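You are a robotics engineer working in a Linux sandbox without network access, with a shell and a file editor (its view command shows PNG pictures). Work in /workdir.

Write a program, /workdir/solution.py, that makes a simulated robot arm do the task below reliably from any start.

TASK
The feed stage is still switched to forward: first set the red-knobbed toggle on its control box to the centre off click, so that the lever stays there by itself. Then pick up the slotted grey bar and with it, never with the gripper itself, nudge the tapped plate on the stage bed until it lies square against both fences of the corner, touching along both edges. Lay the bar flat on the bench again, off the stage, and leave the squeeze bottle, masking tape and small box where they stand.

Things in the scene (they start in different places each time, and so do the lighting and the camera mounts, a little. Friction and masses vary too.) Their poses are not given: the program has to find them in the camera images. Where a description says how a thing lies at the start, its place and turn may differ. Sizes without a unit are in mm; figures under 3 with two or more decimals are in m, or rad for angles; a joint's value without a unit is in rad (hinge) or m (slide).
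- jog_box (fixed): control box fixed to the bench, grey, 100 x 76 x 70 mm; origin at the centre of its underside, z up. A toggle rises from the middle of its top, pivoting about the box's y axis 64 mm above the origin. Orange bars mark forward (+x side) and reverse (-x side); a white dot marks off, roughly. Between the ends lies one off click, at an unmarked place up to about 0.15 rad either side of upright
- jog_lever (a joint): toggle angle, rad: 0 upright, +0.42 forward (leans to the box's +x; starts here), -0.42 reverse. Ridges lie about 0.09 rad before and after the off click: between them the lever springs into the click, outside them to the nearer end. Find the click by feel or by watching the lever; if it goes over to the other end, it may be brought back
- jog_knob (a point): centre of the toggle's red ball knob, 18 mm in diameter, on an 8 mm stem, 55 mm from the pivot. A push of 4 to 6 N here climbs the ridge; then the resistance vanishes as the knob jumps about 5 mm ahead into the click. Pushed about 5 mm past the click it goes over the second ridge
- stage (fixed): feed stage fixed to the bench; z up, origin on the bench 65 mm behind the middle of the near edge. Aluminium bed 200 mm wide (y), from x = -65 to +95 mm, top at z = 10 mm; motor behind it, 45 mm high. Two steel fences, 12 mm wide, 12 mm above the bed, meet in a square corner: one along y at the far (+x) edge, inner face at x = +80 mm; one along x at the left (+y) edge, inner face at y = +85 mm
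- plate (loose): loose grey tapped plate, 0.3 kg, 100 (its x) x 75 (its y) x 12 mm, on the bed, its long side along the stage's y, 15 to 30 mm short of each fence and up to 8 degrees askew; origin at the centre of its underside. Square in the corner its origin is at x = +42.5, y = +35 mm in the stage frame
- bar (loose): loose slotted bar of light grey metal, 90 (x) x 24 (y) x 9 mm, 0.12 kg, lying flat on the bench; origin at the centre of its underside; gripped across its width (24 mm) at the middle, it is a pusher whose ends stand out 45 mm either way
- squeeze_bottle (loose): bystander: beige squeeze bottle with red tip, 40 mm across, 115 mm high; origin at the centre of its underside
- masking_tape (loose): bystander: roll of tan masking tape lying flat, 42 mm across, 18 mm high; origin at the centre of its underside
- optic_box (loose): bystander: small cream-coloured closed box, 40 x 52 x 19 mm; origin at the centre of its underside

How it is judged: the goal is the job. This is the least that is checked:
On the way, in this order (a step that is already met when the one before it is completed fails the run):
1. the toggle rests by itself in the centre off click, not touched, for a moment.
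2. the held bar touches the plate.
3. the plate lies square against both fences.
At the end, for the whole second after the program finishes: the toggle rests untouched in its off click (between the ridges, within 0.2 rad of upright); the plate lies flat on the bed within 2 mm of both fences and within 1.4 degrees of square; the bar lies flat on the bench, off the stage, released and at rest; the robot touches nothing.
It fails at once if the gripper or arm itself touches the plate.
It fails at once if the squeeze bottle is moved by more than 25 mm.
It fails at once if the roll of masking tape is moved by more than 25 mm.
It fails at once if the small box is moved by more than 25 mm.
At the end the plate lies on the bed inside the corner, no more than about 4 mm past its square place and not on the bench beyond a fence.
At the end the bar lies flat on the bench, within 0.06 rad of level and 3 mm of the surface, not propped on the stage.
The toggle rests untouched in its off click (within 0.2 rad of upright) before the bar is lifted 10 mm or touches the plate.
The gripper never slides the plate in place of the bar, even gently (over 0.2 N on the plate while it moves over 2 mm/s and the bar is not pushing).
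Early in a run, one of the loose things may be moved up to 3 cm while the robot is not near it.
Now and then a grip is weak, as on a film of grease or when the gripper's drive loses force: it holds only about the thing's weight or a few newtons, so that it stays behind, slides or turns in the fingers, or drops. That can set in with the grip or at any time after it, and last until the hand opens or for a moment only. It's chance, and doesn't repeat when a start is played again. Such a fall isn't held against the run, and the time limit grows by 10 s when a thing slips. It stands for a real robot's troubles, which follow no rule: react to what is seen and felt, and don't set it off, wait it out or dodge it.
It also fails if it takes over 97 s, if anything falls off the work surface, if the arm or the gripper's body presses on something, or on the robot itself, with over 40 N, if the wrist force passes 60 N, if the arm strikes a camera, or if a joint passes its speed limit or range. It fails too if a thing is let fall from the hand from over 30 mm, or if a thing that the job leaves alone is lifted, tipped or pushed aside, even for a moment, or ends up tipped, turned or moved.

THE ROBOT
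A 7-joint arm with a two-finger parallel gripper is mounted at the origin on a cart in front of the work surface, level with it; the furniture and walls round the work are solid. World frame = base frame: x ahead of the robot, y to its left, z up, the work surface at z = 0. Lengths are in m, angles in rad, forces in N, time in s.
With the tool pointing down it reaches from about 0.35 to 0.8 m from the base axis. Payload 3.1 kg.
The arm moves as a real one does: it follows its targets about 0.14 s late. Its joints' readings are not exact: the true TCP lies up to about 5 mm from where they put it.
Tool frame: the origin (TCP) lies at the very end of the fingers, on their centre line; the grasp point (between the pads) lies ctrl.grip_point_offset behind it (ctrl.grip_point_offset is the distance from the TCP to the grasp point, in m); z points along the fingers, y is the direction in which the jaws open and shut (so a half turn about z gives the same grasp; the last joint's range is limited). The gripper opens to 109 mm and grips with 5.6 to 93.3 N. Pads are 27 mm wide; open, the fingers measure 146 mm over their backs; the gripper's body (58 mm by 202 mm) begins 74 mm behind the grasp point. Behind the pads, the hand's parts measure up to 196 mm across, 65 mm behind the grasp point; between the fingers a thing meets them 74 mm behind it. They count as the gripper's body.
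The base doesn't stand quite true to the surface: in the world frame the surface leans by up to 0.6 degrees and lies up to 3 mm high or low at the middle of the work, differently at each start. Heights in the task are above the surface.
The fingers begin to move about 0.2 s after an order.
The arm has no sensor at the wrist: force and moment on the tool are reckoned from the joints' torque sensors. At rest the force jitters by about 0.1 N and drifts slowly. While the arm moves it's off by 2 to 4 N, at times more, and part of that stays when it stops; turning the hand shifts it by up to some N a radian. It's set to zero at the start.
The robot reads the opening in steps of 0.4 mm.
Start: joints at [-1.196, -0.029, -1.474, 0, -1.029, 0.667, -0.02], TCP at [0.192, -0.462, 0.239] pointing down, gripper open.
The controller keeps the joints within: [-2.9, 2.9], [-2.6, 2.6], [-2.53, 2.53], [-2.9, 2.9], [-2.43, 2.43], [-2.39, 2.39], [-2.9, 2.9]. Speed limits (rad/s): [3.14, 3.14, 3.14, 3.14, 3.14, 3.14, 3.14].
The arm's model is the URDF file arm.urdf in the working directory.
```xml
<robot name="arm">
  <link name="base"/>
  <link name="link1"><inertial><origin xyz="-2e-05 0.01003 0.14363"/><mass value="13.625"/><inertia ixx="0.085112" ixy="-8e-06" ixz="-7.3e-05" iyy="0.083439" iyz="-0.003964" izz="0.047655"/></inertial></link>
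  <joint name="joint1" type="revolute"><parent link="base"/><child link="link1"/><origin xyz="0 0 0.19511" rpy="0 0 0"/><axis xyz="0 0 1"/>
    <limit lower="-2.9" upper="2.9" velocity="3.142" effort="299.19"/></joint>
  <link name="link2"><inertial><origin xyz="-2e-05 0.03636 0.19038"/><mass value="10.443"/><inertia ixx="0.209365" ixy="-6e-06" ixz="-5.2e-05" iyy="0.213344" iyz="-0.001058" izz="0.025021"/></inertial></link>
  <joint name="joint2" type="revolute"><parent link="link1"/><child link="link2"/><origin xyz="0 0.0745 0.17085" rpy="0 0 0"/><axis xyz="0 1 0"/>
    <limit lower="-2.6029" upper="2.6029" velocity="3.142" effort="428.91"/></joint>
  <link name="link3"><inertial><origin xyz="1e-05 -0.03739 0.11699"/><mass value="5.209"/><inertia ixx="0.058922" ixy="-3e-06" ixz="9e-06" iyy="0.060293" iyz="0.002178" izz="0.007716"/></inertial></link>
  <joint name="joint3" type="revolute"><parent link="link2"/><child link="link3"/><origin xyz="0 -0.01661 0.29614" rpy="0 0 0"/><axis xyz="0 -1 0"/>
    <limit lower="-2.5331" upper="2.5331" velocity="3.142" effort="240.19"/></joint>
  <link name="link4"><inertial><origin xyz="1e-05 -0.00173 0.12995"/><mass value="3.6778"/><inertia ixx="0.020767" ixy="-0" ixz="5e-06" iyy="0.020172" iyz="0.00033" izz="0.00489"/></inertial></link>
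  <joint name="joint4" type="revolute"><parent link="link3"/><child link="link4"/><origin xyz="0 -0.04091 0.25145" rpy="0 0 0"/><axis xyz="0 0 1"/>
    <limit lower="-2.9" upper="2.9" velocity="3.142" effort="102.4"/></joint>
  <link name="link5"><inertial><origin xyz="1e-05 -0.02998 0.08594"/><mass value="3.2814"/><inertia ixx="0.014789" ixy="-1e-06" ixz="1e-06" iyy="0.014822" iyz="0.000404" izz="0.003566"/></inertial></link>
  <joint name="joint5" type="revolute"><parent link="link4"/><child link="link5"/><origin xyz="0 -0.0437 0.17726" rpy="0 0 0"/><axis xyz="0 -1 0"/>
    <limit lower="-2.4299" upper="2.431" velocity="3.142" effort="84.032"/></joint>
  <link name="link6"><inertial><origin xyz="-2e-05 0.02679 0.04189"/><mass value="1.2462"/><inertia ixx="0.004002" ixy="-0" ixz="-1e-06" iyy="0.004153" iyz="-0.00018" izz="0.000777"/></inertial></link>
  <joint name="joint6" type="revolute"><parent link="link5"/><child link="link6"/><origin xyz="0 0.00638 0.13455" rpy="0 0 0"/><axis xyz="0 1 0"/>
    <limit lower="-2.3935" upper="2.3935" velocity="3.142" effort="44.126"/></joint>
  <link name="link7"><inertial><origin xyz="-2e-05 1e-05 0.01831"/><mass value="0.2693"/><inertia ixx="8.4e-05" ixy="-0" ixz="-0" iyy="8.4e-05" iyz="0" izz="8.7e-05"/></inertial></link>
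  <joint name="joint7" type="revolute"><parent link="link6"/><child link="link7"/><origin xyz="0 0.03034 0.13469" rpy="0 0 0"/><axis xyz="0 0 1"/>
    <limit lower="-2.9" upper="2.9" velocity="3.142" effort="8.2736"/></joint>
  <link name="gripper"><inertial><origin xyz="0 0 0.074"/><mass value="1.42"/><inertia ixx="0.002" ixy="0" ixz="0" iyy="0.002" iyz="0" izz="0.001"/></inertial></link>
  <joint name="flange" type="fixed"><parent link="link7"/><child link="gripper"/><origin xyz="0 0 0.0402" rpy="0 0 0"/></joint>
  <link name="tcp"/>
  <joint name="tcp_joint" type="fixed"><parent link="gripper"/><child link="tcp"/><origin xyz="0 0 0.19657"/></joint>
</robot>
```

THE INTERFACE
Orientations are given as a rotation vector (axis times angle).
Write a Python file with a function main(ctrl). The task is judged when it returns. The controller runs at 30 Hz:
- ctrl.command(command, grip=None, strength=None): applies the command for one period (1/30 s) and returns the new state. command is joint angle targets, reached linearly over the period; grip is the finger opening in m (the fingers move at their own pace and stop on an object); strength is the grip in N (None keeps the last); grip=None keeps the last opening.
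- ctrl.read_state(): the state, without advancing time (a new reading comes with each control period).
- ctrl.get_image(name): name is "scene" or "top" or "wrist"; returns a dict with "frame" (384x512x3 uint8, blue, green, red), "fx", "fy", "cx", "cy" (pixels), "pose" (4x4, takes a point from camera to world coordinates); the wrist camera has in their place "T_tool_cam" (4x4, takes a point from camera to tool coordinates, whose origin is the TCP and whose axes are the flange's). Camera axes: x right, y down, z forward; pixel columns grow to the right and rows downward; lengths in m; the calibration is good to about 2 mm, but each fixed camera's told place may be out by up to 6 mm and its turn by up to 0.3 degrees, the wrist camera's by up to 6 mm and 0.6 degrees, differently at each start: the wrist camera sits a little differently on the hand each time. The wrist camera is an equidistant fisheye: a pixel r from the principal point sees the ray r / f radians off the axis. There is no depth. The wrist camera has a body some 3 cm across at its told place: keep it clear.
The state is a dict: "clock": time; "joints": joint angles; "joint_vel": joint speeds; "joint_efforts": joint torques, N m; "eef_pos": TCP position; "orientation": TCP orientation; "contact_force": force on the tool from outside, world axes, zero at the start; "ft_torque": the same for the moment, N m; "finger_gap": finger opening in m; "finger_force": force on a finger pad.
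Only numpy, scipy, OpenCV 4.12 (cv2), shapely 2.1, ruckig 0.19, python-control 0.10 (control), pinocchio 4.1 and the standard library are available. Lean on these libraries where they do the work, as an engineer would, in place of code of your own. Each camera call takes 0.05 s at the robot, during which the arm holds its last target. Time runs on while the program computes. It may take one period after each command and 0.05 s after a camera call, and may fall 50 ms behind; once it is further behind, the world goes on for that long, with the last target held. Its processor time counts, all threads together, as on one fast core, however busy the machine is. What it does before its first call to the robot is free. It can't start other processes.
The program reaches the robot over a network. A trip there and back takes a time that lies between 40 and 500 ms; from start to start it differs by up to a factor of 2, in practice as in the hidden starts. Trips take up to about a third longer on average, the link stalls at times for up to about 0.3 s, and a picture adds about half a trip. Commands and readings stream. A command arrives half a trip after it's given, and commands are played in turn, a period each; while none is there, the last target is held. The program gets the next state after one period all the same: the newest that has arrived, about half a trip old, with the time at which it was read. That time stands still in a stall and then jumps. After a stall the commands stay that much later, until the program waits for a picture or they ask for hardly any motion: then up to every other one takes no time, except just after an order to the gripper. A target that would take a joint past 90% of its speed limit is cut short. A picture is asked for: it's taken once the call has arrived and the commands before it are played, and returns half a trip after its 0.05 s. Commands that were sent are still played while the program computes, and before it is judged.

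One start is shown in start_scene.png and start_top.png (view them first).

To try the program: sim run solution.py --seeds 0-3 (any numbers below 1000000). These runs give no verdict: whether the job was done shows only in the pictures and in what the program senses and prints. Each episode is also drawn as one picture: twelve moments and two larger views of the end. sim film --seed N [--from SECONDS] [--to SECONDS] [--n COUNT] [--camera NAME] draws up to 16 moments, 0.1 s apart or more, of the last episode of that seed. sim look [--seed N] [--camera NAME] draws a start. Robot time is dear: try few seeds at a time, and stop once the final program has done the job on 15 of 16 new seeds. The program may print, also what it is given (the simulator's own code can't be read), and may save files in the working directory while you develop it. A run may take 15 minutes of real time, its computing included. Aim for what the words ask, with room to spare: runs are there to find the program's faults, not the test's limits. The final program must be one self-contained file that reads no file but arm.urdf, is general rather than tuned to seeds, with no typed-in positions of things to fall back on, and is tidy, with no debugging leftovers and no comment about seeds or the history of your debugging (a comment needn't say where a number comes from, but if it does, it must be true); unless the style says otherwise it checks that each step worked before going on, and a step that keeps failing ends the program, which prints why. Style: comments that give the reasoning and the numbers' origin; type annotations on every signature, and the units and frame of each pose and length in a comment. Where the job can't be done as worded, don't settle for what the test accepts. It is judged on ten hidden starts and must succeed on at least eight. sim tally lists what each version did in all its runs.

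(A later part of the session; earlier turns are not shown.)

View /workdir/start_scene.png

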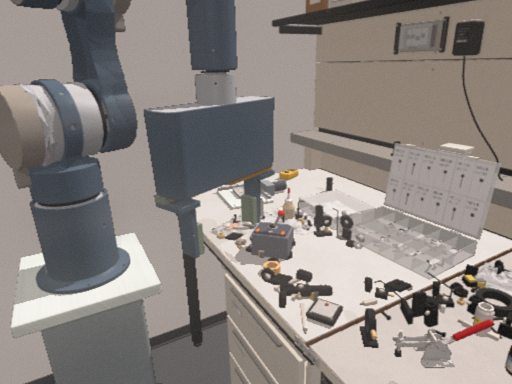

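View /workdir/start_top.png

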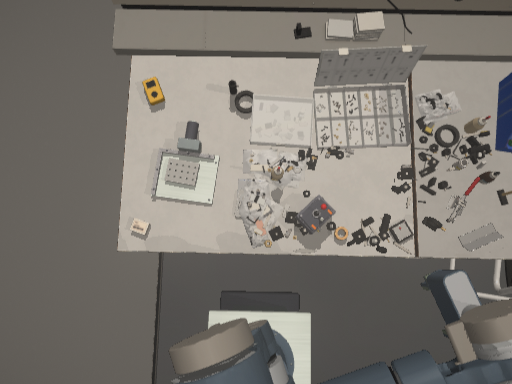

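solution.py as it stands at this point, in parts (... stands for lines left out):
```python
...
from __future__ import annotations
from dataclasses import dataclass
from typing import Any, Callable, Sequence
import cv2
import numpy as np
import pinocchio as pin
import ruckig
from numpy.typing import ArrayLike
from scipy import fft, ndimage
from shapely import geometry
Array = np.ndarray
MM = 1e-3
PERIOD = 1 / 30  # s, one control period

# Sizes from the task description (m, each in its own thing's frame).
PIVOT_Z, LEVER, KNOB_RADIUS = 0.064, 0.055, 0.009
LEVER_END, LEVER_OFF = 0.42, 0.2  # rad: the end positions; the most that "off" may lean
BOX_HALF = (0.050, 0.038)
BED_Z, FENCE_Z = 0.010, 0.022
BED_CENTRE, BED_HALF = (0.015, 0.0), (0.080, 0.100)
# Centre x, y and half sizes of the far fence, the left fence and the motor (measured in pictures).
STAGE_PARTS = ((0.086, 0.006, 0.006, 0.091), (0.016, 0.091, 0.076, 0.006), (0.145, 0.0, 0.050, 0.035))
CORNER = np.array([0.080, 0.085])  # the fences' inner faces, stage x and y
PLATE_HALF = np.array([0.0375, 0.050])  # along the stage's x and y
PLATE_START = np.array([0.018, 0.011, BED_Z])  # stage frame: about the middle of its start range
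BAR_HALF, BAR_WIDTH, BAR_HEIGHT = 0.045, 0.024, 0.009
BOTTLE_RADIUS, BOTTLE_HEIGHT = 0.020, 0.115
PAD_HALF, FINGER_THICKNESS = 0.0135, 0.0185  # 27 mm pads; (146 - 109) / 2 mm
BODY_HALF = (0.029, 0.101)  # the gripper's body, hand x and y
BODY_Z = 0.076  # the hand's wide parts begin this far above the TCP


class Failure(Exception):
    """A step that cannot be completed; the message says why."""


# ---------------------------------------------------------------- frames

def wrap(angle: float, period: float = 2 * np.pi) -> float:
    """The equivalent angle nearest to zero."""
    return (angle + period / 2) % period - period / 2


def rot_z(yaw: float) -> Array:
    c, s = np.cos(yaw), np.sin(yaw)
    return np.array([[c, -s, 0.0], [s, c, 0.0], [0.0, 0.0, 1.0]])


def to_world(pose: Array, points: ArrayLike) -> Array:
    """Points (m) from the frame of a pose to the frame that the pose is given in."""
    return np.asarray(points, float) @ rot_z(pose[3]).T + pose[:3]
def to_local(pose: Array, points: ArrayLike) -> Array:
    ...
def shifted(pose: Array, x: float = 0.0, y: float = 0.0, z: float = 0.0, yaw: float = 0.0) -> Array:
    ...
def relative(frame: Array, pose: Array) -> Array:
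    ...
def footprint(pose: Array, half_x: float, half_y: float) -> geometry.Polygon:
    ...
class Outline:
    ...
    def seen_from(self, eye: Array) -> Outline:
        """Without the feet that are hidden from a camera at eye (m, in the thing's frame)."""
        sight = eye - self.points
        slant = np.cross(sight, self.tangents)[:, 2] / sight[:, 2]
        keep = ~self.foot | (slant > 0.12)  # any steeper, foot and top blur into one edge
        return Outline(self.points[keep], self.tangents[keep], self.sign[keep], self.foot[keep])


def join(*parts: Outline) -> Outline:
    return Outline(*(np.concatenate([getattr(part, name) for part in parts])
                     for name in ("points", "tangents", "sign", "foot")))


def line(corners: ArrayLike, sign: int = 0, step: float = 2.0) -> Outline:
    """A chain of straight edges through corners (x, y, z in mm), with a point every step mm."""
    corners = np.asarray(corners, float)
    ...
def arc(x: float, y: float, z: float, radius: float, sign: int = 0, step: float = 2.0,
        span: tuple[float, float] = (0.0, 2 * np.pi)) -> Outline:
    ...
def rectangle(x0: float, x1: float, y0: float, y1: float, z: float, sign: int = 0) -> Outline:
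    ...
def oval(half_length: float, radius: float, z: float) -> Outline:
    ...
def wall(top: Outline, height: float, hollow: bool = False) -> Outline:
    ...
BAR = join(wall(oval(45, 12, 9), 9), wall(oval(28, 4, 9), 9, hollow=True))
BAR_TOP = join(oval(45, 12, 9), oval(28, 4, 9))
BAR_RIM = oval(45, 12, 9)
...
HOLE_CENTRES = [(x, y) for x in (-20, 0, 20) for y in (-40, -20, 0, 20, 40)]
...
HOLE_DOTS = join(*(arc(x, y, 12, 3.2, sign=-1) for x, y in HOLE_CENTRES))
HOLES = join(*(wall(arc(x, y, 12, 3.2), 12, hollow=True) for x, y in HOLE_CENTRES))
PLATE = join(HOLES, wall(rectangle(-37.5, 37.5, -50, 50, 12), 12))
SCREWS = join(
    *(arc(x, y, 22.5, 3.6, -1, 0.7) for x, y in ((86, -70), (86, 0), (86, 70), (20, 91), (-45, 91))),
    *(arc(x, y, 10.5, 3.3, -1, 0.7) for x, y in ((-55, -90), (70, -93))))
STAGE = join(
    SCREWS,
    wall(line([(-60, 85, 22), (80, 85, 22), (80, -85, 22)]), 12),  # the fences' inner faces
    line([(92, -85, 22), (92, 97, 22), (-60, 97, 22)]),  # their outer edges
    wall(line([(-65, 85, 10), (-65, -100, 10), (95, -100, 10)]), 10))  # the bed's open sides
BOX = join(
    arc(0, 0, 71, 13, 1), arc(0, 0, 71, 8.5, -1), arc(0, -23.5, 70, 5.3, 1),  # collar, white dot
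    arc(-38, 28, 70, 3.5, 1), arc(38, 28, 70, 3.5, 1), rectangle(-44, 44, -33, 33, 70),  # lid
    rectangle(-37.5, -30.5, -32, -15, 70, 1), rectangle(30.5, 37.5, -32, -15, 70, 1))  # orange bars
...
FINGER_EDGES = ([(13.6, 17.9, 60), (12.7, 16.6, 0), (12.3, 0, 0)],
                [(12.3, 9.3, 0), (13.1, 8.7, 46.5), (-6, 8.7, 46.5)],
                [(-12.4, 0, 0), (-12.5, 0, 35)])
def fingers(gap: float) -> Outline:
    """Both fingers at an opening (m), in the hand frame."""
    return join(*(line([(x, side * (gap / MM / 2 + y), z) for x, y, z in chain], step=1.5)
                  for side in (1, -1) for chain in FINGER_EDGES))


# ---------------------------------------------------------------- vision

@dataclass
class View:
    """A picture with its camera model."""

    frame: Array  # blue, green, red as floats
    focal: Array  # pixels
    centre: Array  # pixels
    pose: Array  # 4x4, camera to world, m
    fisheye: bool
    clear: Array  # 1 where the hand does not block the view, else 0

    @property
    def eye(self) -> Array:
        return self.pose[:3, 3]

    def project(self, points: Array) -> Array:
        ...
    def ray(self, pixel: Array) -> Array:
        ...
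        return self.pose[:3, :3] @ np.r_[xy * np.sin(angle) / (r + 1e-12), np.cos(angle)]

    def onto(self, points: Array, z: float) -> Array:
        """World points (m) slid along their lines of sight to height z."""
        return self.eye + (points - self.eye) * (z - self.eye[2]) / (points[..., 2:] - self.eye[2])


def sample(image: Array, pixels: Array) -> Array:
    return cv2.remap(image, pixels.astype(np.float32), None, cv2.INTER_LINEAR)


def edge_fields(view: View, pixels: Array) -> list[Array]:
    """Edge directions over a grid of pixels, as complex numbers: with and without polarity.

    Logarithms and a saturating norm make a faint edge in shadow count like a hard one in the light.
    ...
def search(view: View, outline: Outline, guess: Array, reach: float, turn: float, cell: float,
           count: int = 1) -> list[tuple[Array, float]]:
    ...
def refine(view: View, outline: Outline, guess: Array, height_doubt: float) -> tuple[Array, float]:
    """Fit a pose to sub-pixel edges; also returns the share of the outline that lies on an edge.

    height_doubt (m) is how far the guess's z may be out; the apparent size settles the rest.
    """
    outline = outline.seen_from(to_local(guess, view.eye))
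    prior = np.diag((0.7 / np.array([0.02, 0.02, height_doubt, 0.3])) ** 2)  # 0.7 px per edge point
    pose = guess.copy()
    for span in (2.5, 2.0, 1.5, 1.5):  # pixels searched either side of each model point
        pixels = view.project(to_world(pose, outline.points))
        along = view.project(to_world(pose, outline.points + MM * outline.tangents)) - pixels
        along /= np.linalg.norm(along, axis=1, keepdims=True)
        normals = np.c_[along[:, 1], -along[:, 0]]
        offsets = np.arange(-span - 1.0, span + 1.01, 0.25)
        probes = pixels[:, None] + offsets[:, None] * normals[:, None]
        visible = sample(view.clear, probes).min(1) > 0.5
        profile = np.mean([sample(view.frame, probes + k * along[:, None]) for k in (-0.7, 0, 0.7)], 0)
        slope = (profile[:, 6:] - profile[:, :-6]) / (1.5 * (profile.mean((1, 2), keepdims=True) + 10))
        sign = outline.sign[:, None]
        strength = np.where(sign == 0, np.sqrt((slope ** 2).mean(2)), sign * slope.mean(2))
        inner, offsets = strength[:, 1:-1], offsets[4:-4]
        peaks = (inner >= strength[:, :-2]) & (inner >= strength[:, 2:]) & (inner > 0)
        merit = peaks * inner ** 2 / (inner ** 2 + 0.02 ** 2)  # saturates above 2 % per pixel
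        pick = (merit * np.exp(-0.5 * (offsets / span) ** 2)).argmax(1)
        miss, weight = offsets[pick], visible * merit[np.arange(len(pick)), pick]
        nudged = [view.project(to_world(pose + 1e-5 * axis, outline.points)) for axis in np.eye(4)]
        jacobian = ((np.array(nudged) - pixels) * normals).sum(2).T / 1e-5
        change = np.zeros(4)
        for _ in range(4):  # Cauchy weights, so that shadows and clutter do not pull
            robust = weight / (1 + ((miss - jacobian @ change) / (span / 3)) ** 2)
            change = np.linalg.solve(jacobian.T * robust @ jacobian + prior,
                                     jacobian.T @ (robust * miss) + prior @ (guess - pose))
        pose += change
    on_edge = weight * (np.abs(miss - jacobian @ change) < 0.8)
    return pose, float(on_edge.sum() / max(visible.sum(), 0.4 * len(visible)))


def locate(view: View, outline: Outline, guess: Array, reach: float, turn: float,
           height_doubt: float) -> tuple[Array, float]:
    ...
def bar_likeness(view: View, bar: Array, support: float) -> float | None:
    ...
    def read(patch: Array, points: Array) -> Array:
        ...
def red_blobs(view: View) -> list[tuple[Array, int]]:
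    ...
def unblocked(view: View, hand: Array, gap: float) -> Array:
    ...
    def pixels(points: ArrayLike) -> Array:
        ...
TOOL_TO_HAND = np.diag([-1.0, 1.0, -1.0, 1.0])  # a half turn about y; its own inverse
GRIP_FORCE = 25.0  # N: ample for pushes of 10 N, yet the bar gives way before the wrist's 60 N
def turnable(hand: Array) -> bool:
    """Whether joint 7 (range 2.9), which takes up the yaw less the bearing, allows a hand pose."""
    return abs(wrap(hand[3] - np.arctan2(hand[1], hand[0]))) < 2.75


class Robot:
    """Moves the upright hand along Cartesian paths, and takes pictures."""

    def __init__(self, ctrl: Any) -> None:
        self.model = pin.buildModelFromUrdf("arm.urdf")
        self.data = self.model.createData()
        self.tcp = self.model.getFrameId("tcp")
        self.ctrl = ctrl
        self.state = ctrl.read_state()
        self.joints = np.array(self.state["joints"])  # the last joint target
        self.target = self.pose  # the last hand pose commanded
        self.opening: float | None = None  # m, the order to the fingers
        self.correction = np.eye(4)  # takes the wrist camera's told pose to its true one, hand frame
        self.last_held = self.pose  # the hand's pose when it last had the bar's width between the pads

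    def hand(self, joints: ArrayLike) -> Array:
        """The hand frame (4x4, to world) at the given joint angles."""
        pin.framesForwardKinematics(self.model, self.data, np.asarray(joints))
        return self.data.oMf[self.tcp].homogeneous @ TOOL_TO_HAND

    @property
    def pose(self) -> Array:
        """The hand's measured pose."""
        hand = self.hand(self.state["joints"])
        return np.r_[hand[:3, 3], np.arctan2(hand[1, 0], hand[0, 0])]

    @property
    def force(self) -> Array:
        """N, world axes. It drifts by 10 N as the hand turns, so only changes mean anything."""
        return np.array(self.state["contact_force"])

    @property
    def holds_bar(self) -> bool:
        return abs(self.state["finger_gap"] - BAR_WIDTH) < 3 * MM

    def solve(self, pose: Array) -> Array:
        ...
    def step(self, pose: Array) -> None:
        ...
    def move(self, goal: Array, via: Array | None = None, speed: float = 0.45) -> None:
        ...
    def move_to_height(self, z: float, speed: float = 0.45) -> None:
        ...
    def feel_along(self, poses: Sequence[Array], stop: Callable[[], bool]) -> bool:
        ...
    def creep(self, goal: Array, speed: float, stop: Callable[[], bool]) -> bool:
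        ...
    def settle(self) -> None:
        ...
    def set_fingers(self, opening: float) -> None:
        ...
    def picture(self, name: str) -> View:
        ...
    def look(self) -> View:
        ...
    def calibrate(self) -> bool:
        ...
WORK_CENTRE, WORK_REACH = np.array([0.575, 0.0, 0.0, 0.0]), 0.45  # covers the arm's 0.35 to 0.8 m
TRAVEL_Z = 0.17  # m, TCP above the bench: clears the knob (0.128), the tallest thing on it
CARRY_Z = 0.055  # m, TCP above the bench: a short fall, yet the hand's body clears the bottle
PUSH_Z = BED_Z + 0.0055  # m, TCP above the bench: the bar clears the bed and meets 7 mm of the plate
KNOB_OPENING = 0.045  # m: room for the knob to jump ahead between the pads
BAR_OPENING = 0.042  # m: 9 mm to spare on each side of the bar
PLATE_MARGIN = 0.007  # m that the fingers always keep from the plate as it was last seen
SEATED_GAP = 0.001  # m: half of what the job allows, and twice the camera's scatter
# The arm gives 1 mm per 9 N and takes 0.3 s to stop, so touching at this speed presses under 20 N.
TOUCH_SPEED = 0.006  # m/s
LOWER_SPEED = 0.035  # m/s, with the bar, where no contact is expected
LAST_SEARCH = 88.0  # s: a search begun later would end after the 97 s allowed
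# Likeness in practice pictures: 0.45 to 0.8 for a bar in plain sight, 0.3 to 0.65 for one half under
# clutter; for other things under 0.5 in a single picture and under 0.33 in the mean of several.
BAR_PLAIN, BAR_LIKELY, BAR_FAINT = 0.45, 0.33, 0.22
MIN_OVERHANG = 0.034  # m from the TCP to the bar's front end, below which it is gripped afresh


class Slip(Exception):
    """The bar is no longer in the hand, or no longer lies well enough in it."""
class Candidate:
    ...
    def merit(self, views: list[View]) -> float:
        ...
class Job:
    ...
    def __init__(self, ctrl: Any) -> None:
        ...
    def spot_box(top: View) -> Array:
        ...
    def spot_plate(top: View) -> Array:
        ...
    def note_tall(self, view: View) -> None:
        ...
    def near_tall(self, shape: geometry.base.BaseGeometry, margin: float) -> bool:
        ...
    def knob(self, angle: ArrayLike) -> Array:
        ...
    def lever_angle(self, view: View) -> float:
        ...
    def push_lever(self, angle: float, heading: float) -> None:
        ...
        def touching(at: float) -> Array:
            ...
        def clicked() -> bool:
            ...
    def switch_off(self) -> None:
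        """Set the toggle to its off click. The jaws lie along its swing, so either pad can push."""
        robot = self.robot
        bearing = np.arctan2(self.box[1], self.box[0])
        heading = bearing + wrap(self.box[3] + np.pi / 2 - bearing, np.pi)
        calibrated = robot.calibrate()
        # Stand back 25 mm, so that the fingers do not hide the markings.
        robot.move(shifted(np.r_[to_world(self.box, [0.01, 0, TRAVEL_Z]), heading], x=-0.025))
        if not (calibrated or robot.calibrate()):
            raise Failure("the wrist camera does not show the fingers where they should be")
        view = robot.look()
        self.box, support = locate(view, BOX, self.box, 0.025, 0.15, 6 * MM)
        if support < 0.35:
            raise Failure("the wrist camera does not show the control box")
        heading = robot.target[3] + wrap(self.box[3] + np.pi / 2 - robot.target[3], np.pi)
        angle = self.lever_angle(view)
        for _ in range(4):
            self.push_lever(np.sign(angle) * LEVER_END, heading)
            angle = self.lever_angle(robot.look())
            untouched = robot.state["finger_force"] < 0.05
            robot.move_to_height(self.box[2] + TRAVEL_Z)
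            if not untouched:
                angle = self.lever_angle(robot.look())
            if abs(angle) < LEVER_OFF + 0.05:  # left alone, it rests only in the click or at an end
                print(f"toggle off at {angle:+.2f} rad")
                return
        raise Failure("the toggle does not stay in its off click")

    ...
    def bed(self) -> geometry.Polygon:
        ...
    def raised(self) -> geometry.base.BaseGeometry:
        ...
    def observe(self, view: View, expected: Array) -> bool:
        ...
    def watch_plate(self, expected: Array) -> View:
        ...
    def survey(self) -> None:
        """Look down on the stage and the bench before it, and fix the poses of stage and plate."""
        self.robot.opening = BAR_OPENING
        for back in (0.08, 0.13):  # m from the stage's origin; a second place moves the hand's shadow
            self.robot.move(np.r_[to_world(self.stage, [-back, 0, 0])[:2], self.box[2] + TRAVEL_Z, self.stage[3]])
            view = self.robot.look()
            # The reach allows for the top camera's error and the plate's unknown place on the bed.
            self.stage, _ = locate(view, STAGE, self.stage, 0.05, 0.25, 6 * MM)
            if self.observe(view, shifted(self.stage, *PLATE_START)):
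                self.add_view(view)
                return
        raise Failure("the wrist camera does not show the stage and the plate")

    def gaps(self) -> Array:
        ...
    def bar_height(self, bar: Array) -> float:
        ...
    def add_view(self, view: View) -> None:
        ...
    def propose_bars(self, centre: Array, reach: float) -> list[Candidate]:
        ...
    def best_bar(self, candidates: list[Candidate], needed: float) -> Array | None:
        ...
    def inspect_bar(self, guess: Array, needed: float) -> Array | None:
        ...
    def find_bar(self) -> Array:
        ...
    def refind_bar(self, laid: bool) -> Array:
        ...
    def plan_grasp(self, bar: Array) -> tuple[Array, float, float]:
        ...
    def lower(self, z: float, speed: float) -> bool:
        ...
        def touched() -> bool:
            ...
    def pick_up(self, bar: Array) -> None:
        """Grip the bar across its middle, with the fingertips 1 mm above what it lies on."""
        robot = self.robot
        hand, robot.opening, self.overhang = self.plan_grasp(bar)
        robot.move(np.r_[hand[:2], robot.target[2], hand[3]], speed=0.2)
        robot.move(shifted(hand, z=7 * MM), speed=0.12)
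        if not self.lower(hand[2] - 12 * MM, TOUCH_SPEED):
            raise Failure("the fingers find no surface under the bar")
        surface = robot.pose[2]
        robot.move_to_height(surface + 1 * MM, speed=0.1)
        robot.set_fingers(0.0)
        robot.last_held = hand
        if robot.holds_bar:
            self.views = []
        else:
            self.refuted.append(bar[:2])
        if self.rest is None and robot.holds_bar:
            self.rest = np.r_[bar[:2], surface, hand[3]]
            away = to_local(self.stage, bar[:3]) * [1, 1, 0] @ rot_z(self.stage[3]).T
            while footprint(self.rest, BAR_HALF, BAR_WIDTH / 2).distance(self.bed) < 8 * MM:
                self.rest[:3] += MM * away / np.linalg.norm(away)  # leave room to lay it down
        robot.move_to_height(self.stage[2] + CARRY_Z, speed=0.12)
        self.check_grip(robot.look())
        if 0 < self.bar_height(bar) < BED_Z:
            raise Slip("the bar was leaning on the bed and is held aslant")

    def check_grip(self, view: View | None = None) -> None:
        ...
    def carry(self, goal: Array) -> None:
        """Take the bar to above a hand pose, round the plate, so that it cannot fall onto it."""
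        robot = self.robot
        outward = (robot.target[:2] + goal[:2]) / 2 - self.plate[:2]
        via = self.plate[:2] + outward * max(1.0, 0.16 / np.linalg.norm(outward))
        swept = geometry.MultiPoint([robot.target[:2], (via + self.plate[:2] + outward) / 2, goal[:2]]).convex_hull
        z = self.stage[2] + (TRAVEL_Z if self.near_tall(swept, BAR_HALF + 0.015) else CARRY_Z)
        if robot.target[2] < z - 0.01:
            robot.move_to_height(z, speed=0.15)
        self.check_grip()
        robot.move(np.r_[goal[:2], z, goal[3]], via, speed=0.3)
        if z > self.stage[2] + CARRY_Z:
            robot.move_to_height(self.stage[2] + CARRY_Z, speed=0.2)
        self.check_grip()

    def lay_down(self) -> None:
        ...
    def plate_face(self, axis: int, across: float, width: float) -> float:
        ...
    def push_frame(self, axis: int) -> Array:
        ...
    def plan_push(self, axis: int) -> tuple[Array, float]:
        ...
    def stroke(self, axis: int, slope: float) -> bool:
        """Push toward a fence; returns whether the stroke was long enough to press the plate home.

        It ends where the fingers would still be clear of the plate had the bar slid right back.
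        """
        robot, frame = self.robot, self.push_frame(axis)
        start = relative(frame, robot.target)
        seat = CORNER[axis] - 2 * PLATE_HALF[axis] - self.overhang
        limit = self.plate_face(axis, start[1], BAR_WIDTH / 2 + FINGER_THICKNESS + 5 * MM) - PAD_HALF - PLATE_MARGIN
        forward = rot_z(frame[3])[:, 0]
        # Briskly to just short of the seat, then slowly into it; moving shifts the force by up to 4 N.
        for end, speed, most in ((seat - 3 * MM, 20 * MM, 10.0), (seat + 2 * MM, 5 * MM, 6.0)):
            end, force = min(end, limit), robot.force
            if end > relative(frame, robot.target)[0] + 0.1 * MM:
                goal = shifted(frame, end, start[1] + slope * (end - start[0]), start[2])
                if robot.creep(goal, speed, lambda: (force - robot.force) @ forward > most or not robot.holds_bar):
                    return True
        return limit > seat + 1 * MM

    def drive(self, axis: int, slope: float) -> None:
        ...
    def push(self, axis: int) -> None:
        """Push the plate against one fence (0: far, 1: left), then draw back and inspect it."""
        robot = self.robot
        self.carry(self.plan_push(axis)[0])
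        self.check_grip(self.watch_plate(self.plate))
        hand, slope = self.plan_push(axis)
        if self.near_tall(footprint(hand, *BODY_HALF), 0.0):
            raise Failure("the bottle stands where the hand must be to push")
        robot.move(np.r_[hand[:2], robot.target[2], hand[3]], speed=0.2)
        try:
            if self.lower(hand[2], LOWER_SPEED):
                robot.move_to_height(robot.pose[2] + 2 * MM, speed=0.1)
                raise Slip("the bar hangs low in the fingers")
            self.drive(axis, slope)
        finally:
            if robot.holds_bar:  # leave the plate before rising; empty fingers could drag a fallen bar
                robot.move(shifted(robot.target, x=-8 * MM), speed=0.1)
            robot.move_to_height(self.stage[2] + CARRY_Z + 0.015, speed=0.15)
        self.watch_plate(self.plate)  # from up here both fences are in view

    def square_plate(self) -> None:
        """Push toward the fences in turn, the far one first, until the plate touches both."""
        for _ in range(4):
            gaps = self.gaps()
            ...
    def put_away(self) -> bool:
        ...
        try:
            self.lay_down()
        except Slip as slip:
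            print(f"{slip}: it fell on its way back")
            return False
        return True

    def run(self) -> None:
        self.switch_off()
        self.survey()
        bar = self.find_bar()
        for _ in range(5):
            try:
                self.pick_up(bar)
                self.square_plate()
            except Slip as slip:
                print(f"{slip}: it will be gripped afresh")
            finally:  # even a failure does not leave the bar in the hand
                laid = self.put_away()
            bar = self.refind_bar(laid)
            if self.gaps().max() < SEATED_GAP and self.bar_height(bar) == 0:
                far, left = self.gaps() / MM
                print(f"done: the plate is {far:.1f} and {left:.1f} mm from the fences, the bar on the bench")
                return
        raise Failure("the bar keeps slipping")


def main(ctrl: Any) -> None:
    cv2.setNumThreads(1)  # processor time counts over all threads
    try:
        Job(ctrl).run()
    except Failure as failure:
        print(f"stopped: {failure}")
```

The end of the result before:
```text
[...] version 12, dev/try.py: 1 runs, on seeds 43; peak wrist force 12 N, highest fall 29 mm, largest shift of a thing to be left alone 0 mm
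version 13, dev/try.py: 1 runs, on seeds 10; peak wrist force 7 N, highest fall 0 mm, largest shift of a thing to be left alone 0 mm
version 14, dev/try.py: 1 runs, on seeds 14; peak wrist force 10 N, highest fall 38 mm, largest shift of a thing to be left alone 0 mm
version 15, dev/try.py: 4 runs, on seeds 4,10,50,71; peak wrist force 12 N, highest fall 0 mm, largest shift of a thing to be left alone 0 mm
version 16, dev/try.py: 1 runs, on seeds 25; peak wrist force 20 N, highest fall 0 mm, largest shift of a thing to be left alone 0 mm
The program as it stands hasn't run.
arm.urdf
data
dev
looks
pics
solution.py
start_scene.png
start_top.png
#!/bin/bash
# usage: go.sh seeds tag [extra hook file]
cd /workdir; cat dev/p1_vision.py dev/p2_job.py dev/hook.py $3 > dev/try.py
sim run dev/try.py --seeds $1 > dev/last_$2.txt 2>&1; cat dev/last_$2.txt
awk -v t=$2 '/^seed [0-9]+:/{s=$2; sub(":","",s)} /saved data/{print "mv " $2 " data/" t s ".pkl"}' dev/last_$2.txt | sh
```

```bash
cd /workdir && cp solution.py dev/before_tidy.py && python - <<'EOF'
s=open('solution.py').read()
def rep(a,b):
    global s
    assert s.count(a)==1,(s.count(a),a)
    s=s.replace(a,b)

rep('''# Centre x, y and half sizes of the far fence, the left fence and the motor (measured in pictures).
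STAGE_PARTS = ((0.086, 0.006, 0.006, 0.091), (0.016, 0.091, 0.076, 0.006), (0.145, 0.0, 0.050, 0.035))
''','')
rep('''PLATE_START = np.array([0.018, 0.011, BED_Z])  # stage frame: about the middle of its start range
''','')
rep('''BODY_Z = 0.076  # the hand's wide parts begin this far above the TCP
''','''
# Stage frame (m). Centre x, y and half sizes of the far fence, the left fence and the motor,
# as they appear in pictures; and the plate's origin, near the middle of the range it starts in.
STAGE_PARTS = ((0.086, 0.006, 0.006, 0.091), (0.016, 0.091, 0.076, 0.006), (0.145, 0.0, 0.050, 0.035))
PLATE_START = np.array([0.018, 0.011, BED_Z])
''')
rep('''def rot_z(yaw: float) -> Array:
''','''def rot_z(yaw: float) -> Array:
    """The 3x3 rotation about the vertical."""
''')
rep('''def join(*parts: Outline) -> Outline:
''','''def join(*parts: Outline) -> Outline:
    """Several outlines, given in the same frame, as one."""
''')
rep('''    def eye(self) -> Array:
''','''    def eye(self) -> Array:
        """The camera's place (m, world)."""
''')
rep('''def sample(image: Array, pixels: Array) -> Array:
''','''def sample(image: Array, pixels: Array) -> Array:
    """The image's values, interpolated, over a grid of pixel positions."""
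''')
rep('''    def holds_bar(self) -> bool:
''','''    def holds_bar(self) -> bool:
        """Whether the fingers stand at the bar's width; no opening is ever ordered that close to it."""
''')
rep('It drifts by 10 N as the hand turns','It drifts by up to 15 N as the hand turns')
rep("SEATED_GAP = 0.001  # m: half of what the job allows, and twice the camera's scatter",
    "SEATED_GAP = 0.001  # m: half of what the job allows; readings of one gap scatter by about 0.3 mm")
rep('''# Likeness in practice pictures: 0.45 to 0.8 for a bar in plain sight, 0.3 to 0.65 for one half under
# clutter; for other things under 0.5 in a single picture and under 0.33 in the mean of several.''',
'''# Rough likeness in practice pictures: 0.45 to 0.8 for a bar in plain sight, 0.3 to 0.65 for one half
# under clutter; for other things up to 0.5 in a single picture and about 0.3 in the mean of several.''')
rep('''            self.robot.move(np.r_[to_world(self.stage, [-back, 0, 0])[:2], self.box[2] + TRAVEL_Z, self.stage[3]])
''','''            hand = shifted(self.stage, x=-back)
            hand[2] = self.box[2] + TRAVEL_Z  # the box gives the bench's height so far
            self.robot.move(hand)
''')
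rep('''        if robot.holds_bar:
            self.views = []
        else:
            self.refuted.append(bar[:2])
        if self.rest is None and robot.holds_bar:
            self.rest = np.r_[bar[:2], surface, hand[3]]
            away = to_local(self.stage, bar[:3]) * [1, 1, 0] @ rot_z(self.stage[3]).T
            while footprint(self.rest, BAR_HALF, BAR_WIDTH / 2).distance(self.bed) < 8 * MM:
                self.rest[:3] += MM * away / np.linalg.norm(away)  # leave room to lay it down
''','''        if robot.holds_bar:
            self.views = []
        else:
            self.refuted.append(bar[:2])
        if self.rest is None and robot.holds_bar:
            self.rest = np.r_[bar[:2], surface, hand[3]]
            away = bar[:2] - self.stage[:2]
            while footprint(self.rest, BAR_HALF, BAR_WIDTH / 2).distance(self.bed) < 8 * MM:
                self.rest[:2] += MM * away / np.linalg.norm(away)  # leave room to lay it down
''')
rep('''        outward = (robot.target[:2] + goal[:2]) / 2 - self.plate[:2]
        via = self.plate[:2] + outward * max(1.0, 0.16 / np.linalg.norm(outward))
        swept = geometry.MultiPoint([robot.target[:2], (via + self.plate[:2] + outward) / 2, goal[:2]]).convex_hull
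''','''        middle = (robot.target[:2] + goal[:2]) / 2
        outward = middle - self.plate[:2]
        via = self.plate[:2] + outward * max(1.0, 0.16 / np.linalg.norm(outward))
        swept = geometry.MultiPoint([robot.target[:2], (via + middle) / 2, goal[:2]]).convex_hull
''')
rep('''        limit = self.plate_face(axis, start[1], BAR_WIDTH / 2 + FINGER_THICKNESS + 5 * MM) - PAD_HALF - PLATE_MARGIN
        forward = rot_z(frame[3])[:, 0]
''','''        lane = BAR_WIDTH / 2 + FINGER_THICKNESS + 5 * MM  # half the width that the fingers sweep
        limit = self.plate_face(axis, start[1], lane) - PAD_HALF - PLATE_MARGIN
        forward = rot_z(frame[3])[:, 0]

        def resisted() -> bool:
            return (force - robot.force) @ forward > most or not robot.holds_bar

''')
rep('''                if robot.creep(goal, speed, lambda: (force - robot.force) @ forward > most or not robot.holds_bar):
''','''                if robot.creep(goal, speed, resisted):
''')
rep('''        for _ in range(4):
            gaps = self.gaps()
            if gaps.max() >= SEATED_GAP:
                self.push(0 if gaps[0] > min(gaps[1], 4 * MM) else 1)
        if self.gaps().max() >= SEATED_GAP:
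            raise Failure(f"the plate stays {self.gaps().max() / MM:.1f} mm from a fence")
''','''        pushes = 0
        while (gaps := self.gaps()).max() >= SEATED_GAP:
            if pushes == 4:
                raise Failure(f"the plate stays {gaps.max() / MM:.1f} mm from a fence")
            self.push(0 if gaps[0] > min(gaps[1], 4 * MM) else 1)
            pushes += 1
''')
rep('''    def run(self) -> None:
''','''    def run(self) -> None:
        """The whole job; a bar that slips is laid down or found again, and gripped afresh."""
''')
rep('''def main(ctrl: Any) -> None:
''','''def main(ctrl: Any) -> None:
    """Do the job, or stop and say why it cannot be done."""
''')
open('solution.py','w').write(s)
EOF
awk 'length>110{print FILENAME": "FNR": "length}' solution.py
python - <<'EOF'
import ast,re
src=open('/workdir/solution.py').read()
t=ast.parse(src)
names=set()
for n in ast.walk(t):
    if isinstance(n,(ast.FunctionDef,ast.ClassDef)): names.add(n.name)
    if isinstance(n,ast.FunctionDef):
        if n.returns is None: print('no return ann',n.name)
        for a in n.args.args:
            if a.annotation is None and a.arg!='self': print('no ann',n.name,a.arg)
        if not ast.get_docstring(n): print('nodoc',n.name)
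for n in t.body:
    if isinstance(n,ast.Assign):
        for x in ast.walk(n.targets[0]):
            if isinstance(x,ast.Name): names.add(x.id)
for n in names:
    if len(re.findall(r'\b'+n+r'\b',src))<2: print('unused',n)
EOF
grep -n "opening" solution.py | grep -n -i "=" | head -30
```

```text
nodoc pixels
nodoc __init__
nodoc __init__
nodoc clicked
nodoc touched
nodoc resisted
unused main
4:425:        self.opening: float | None = None  # m, the order to the fingers
6:467:        self.state = self.ctrl.command(self.joints, grip=self.opening, strength=GRIP_FORCE)
9:526:        self.opening = opening
11:688:        robot.opening = KNOB_OPENING
12:765:        self.robot.opening = BAR_OPENING
13:875:        self.robot.opening = BAR_OPENING
16:889:                    tips = footprint(hand, PAD_HALF, opening / 2 + FINGER_THICKNESS)
17:894:                        return shifted(hand, z=BED_Z * over_bed), opening, BAR_HALF + behind
19:914:        hand, robot.opening, self.overhang = self.plan_grasp(bar)
```

```bash
cd /workdir && sim run solution.py --seeds 100-103 2>&1 | tee dev/final1.txt
```

```text
seed 100: ran (56.86 s, 2.68 s of it while the program computed)
  peaks (forces smoothed over 0.04 s; joint_speed as a share of its limit): {'wrist_N': 10.47, 'joint_speed': 0.55}
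  printed:
    toggle off at +0.05 rad
    the bar is not in the hand: it will be gripped afresh
    done: the plate is 0.0 and -0.3 mm from the fences, the bar on the bench
seed 101: ran (48.71 s, 2.08 s of it while the program computed)
  peaks (forces smoothed over 0.04 s; joint_speed as a share of its limit): {'wrist_N': 9.0, 'joint_speed': 0.56}
  printed:
    toggle off at -0.13 rad
    done: the plate is 0.5 and -0.1 mm from the fences, the bar on the bench
seed 102: ran (51.03 s, 2.24 s of it while the program computed)
  peaks (forces smoothed over 0.04 s; joint_speed as a share of its limit): {'wrist_N': 12.99, 'joint_speed': 0.68}
  printed:
    toggle off at +0.01 rad
    done: the plate is -0.1 and -0.2 mm from the fences, the bar on the bench
seed 103: ran (51.31 s, 2.6 s of it while the program computed)
  peaks (forces smoothed over 0.04 s; joint_speed as a share of its limit): {'wrist_N': 13.13, 'joint_speed': 0.61}
  printed:
    toggle off at +0.15 rad
    done: the plate is 0.2 and -0.2 mm from the fences, the bar on the bench
seed 100 drawn, picture: /workdir/pics/film_39_100.png
seed 101 drawn, picture: /workdir/pics/film_39_101.png
seed 102 drawn, picture: /workdir/pics/film_39_102.png
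seed 103 drawn, picture: /workdir/pics/film_39_103.png
4 run
```

View /workdir/pics/film_39_100.png

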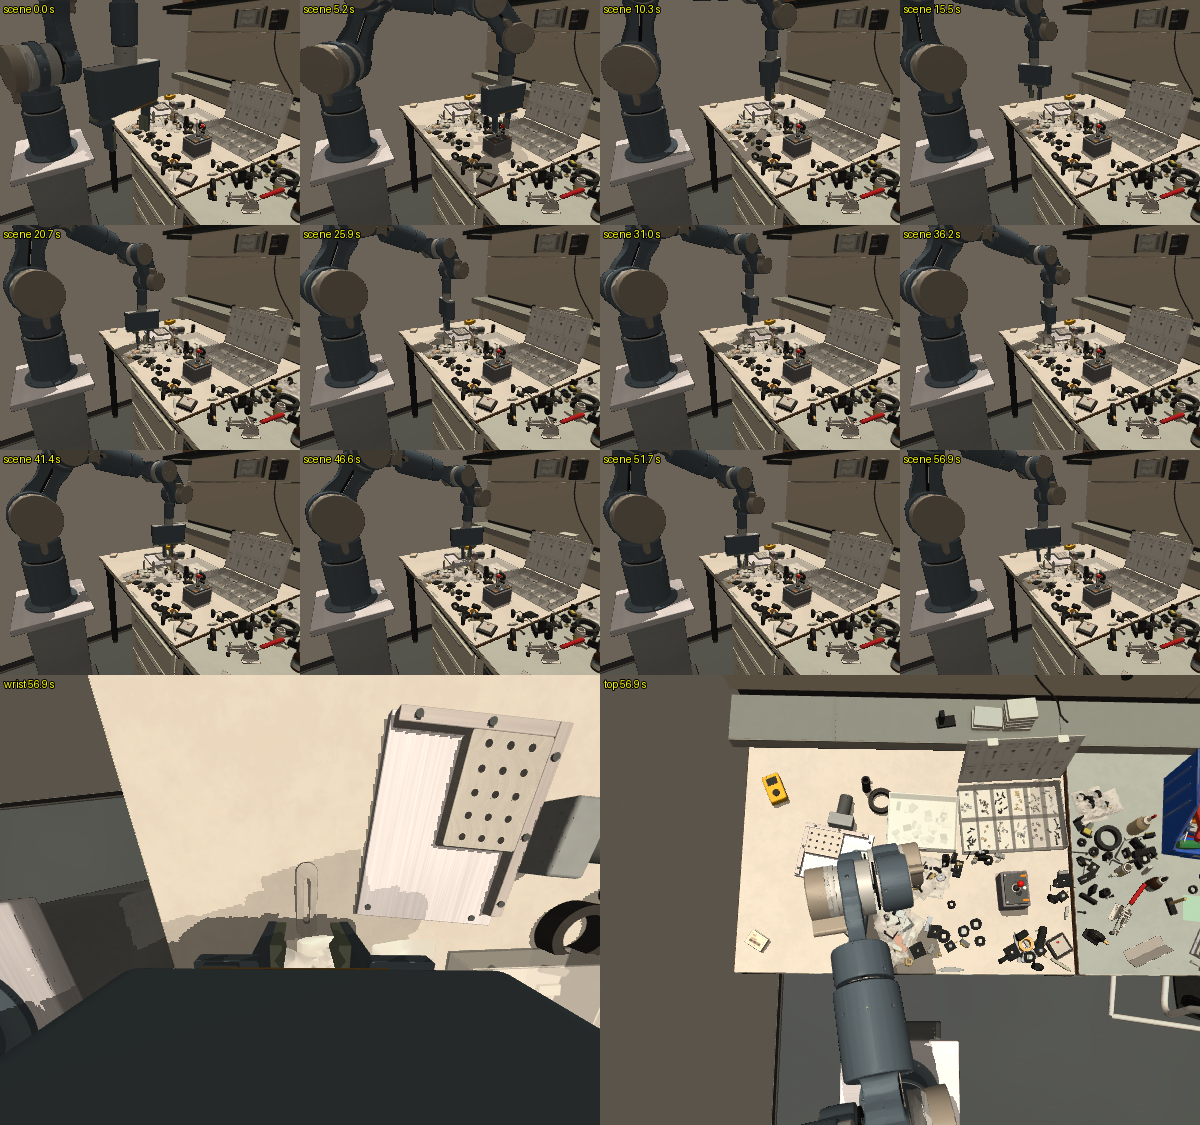

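```bash
cd /workdir && sim film --seed 100 --from 13 --to 26 --n 16 --camera wrist
```

```text
picture: /workdir/pics/part_0_100.png
```

View /workdir/pics/part_0_100.png

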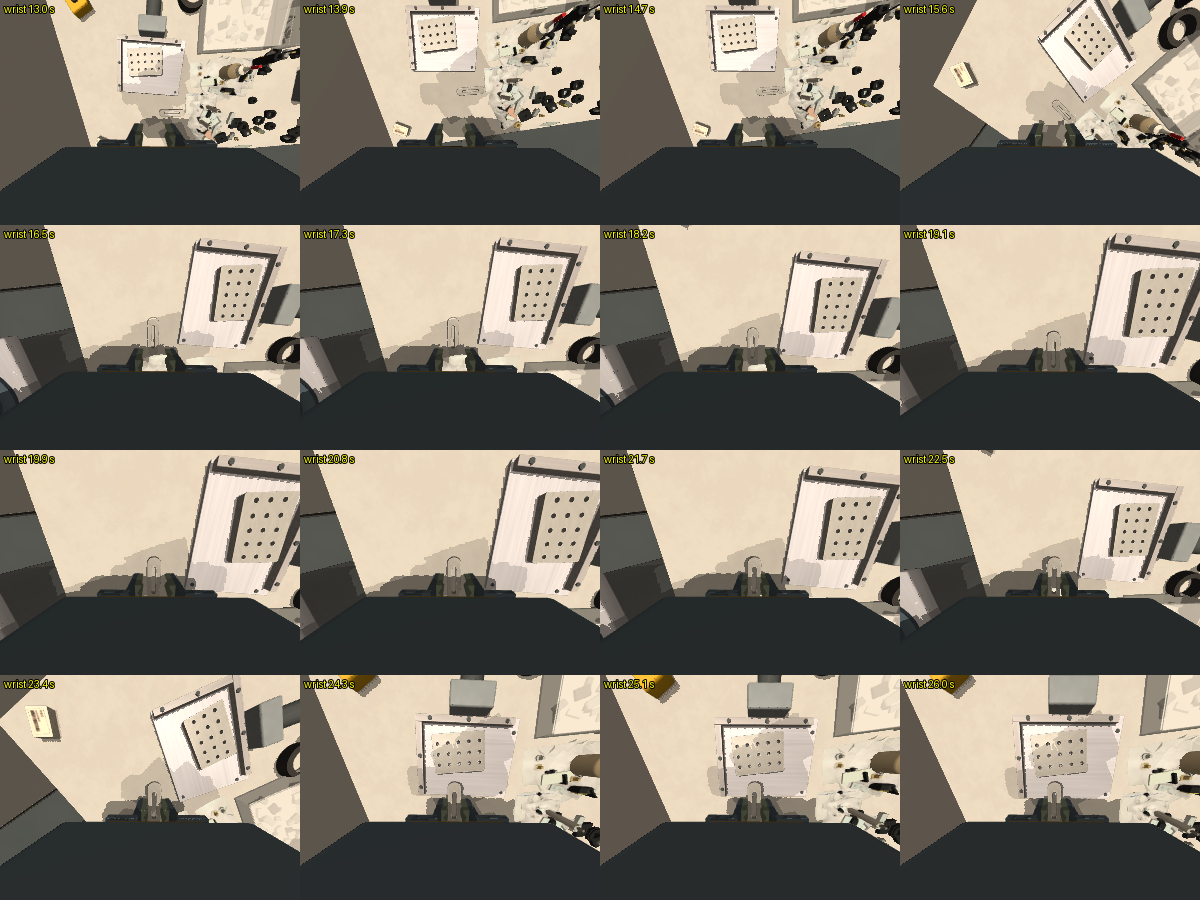

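```bash
cd /workdir && sim film --seed 100 --from 36 --to 57 --n 16 --camera wrist
```

```text
picture: /workdir/pics/part_1_100.png
```

View /workdir/pics/part_1_100.png

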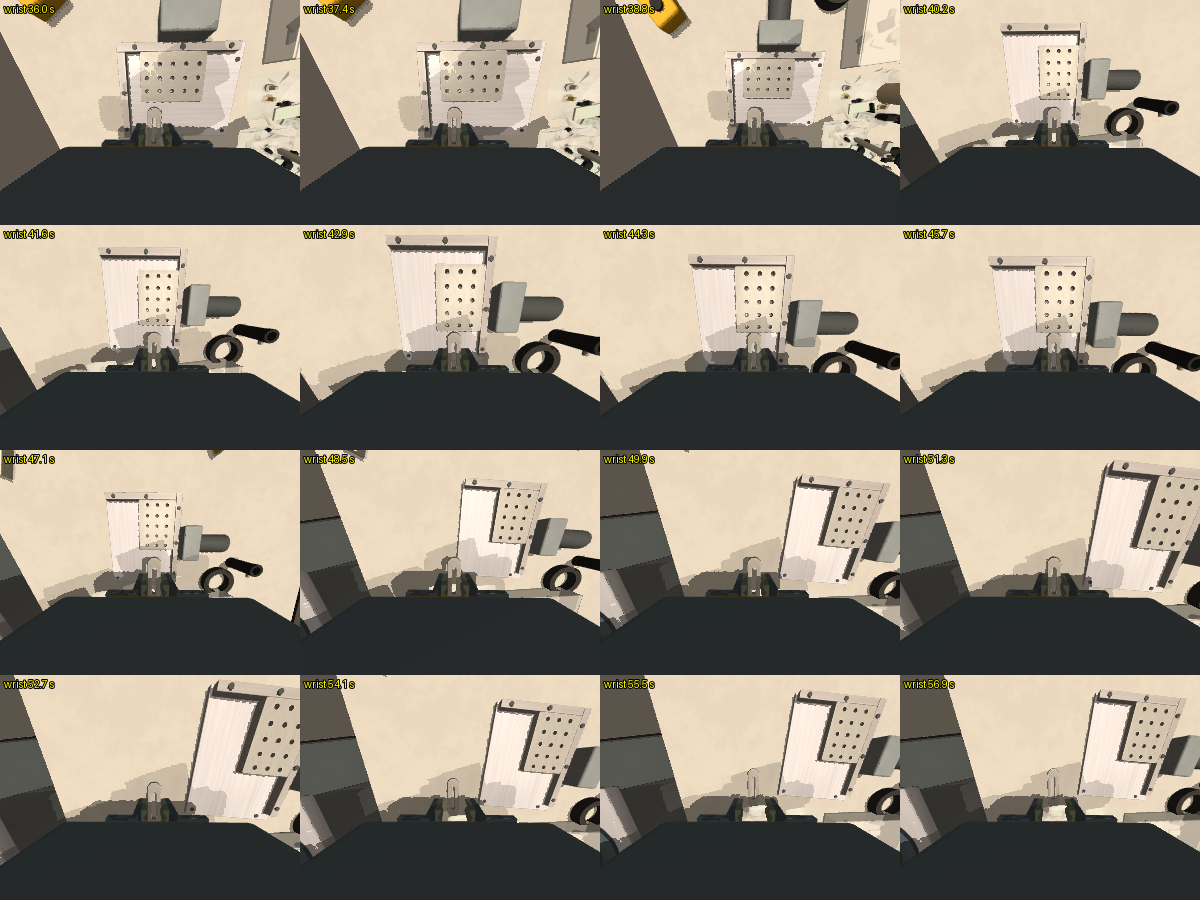

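```bash
cd /workdir && sim film --seed 100 --from 26 --to 35.5 --n 16 --camera wrist; sim tally | tail -2
```

```text
picture: /workdir/pics/part_2_100.png
version 16, dev/try.py: 1 runs, on seeds 25; peak wrist force 20 N, highest fall 0 mm, largest shift of a thing to be left alone 0 mm
version 17, solution.py as it stands: 4 runs, on seeds 100-103; peak wrist force 13 N, highest fall 0 mm, largest shift of a thing to be left alone 0 mm
```

View /workdir/pics/part_2_100.png

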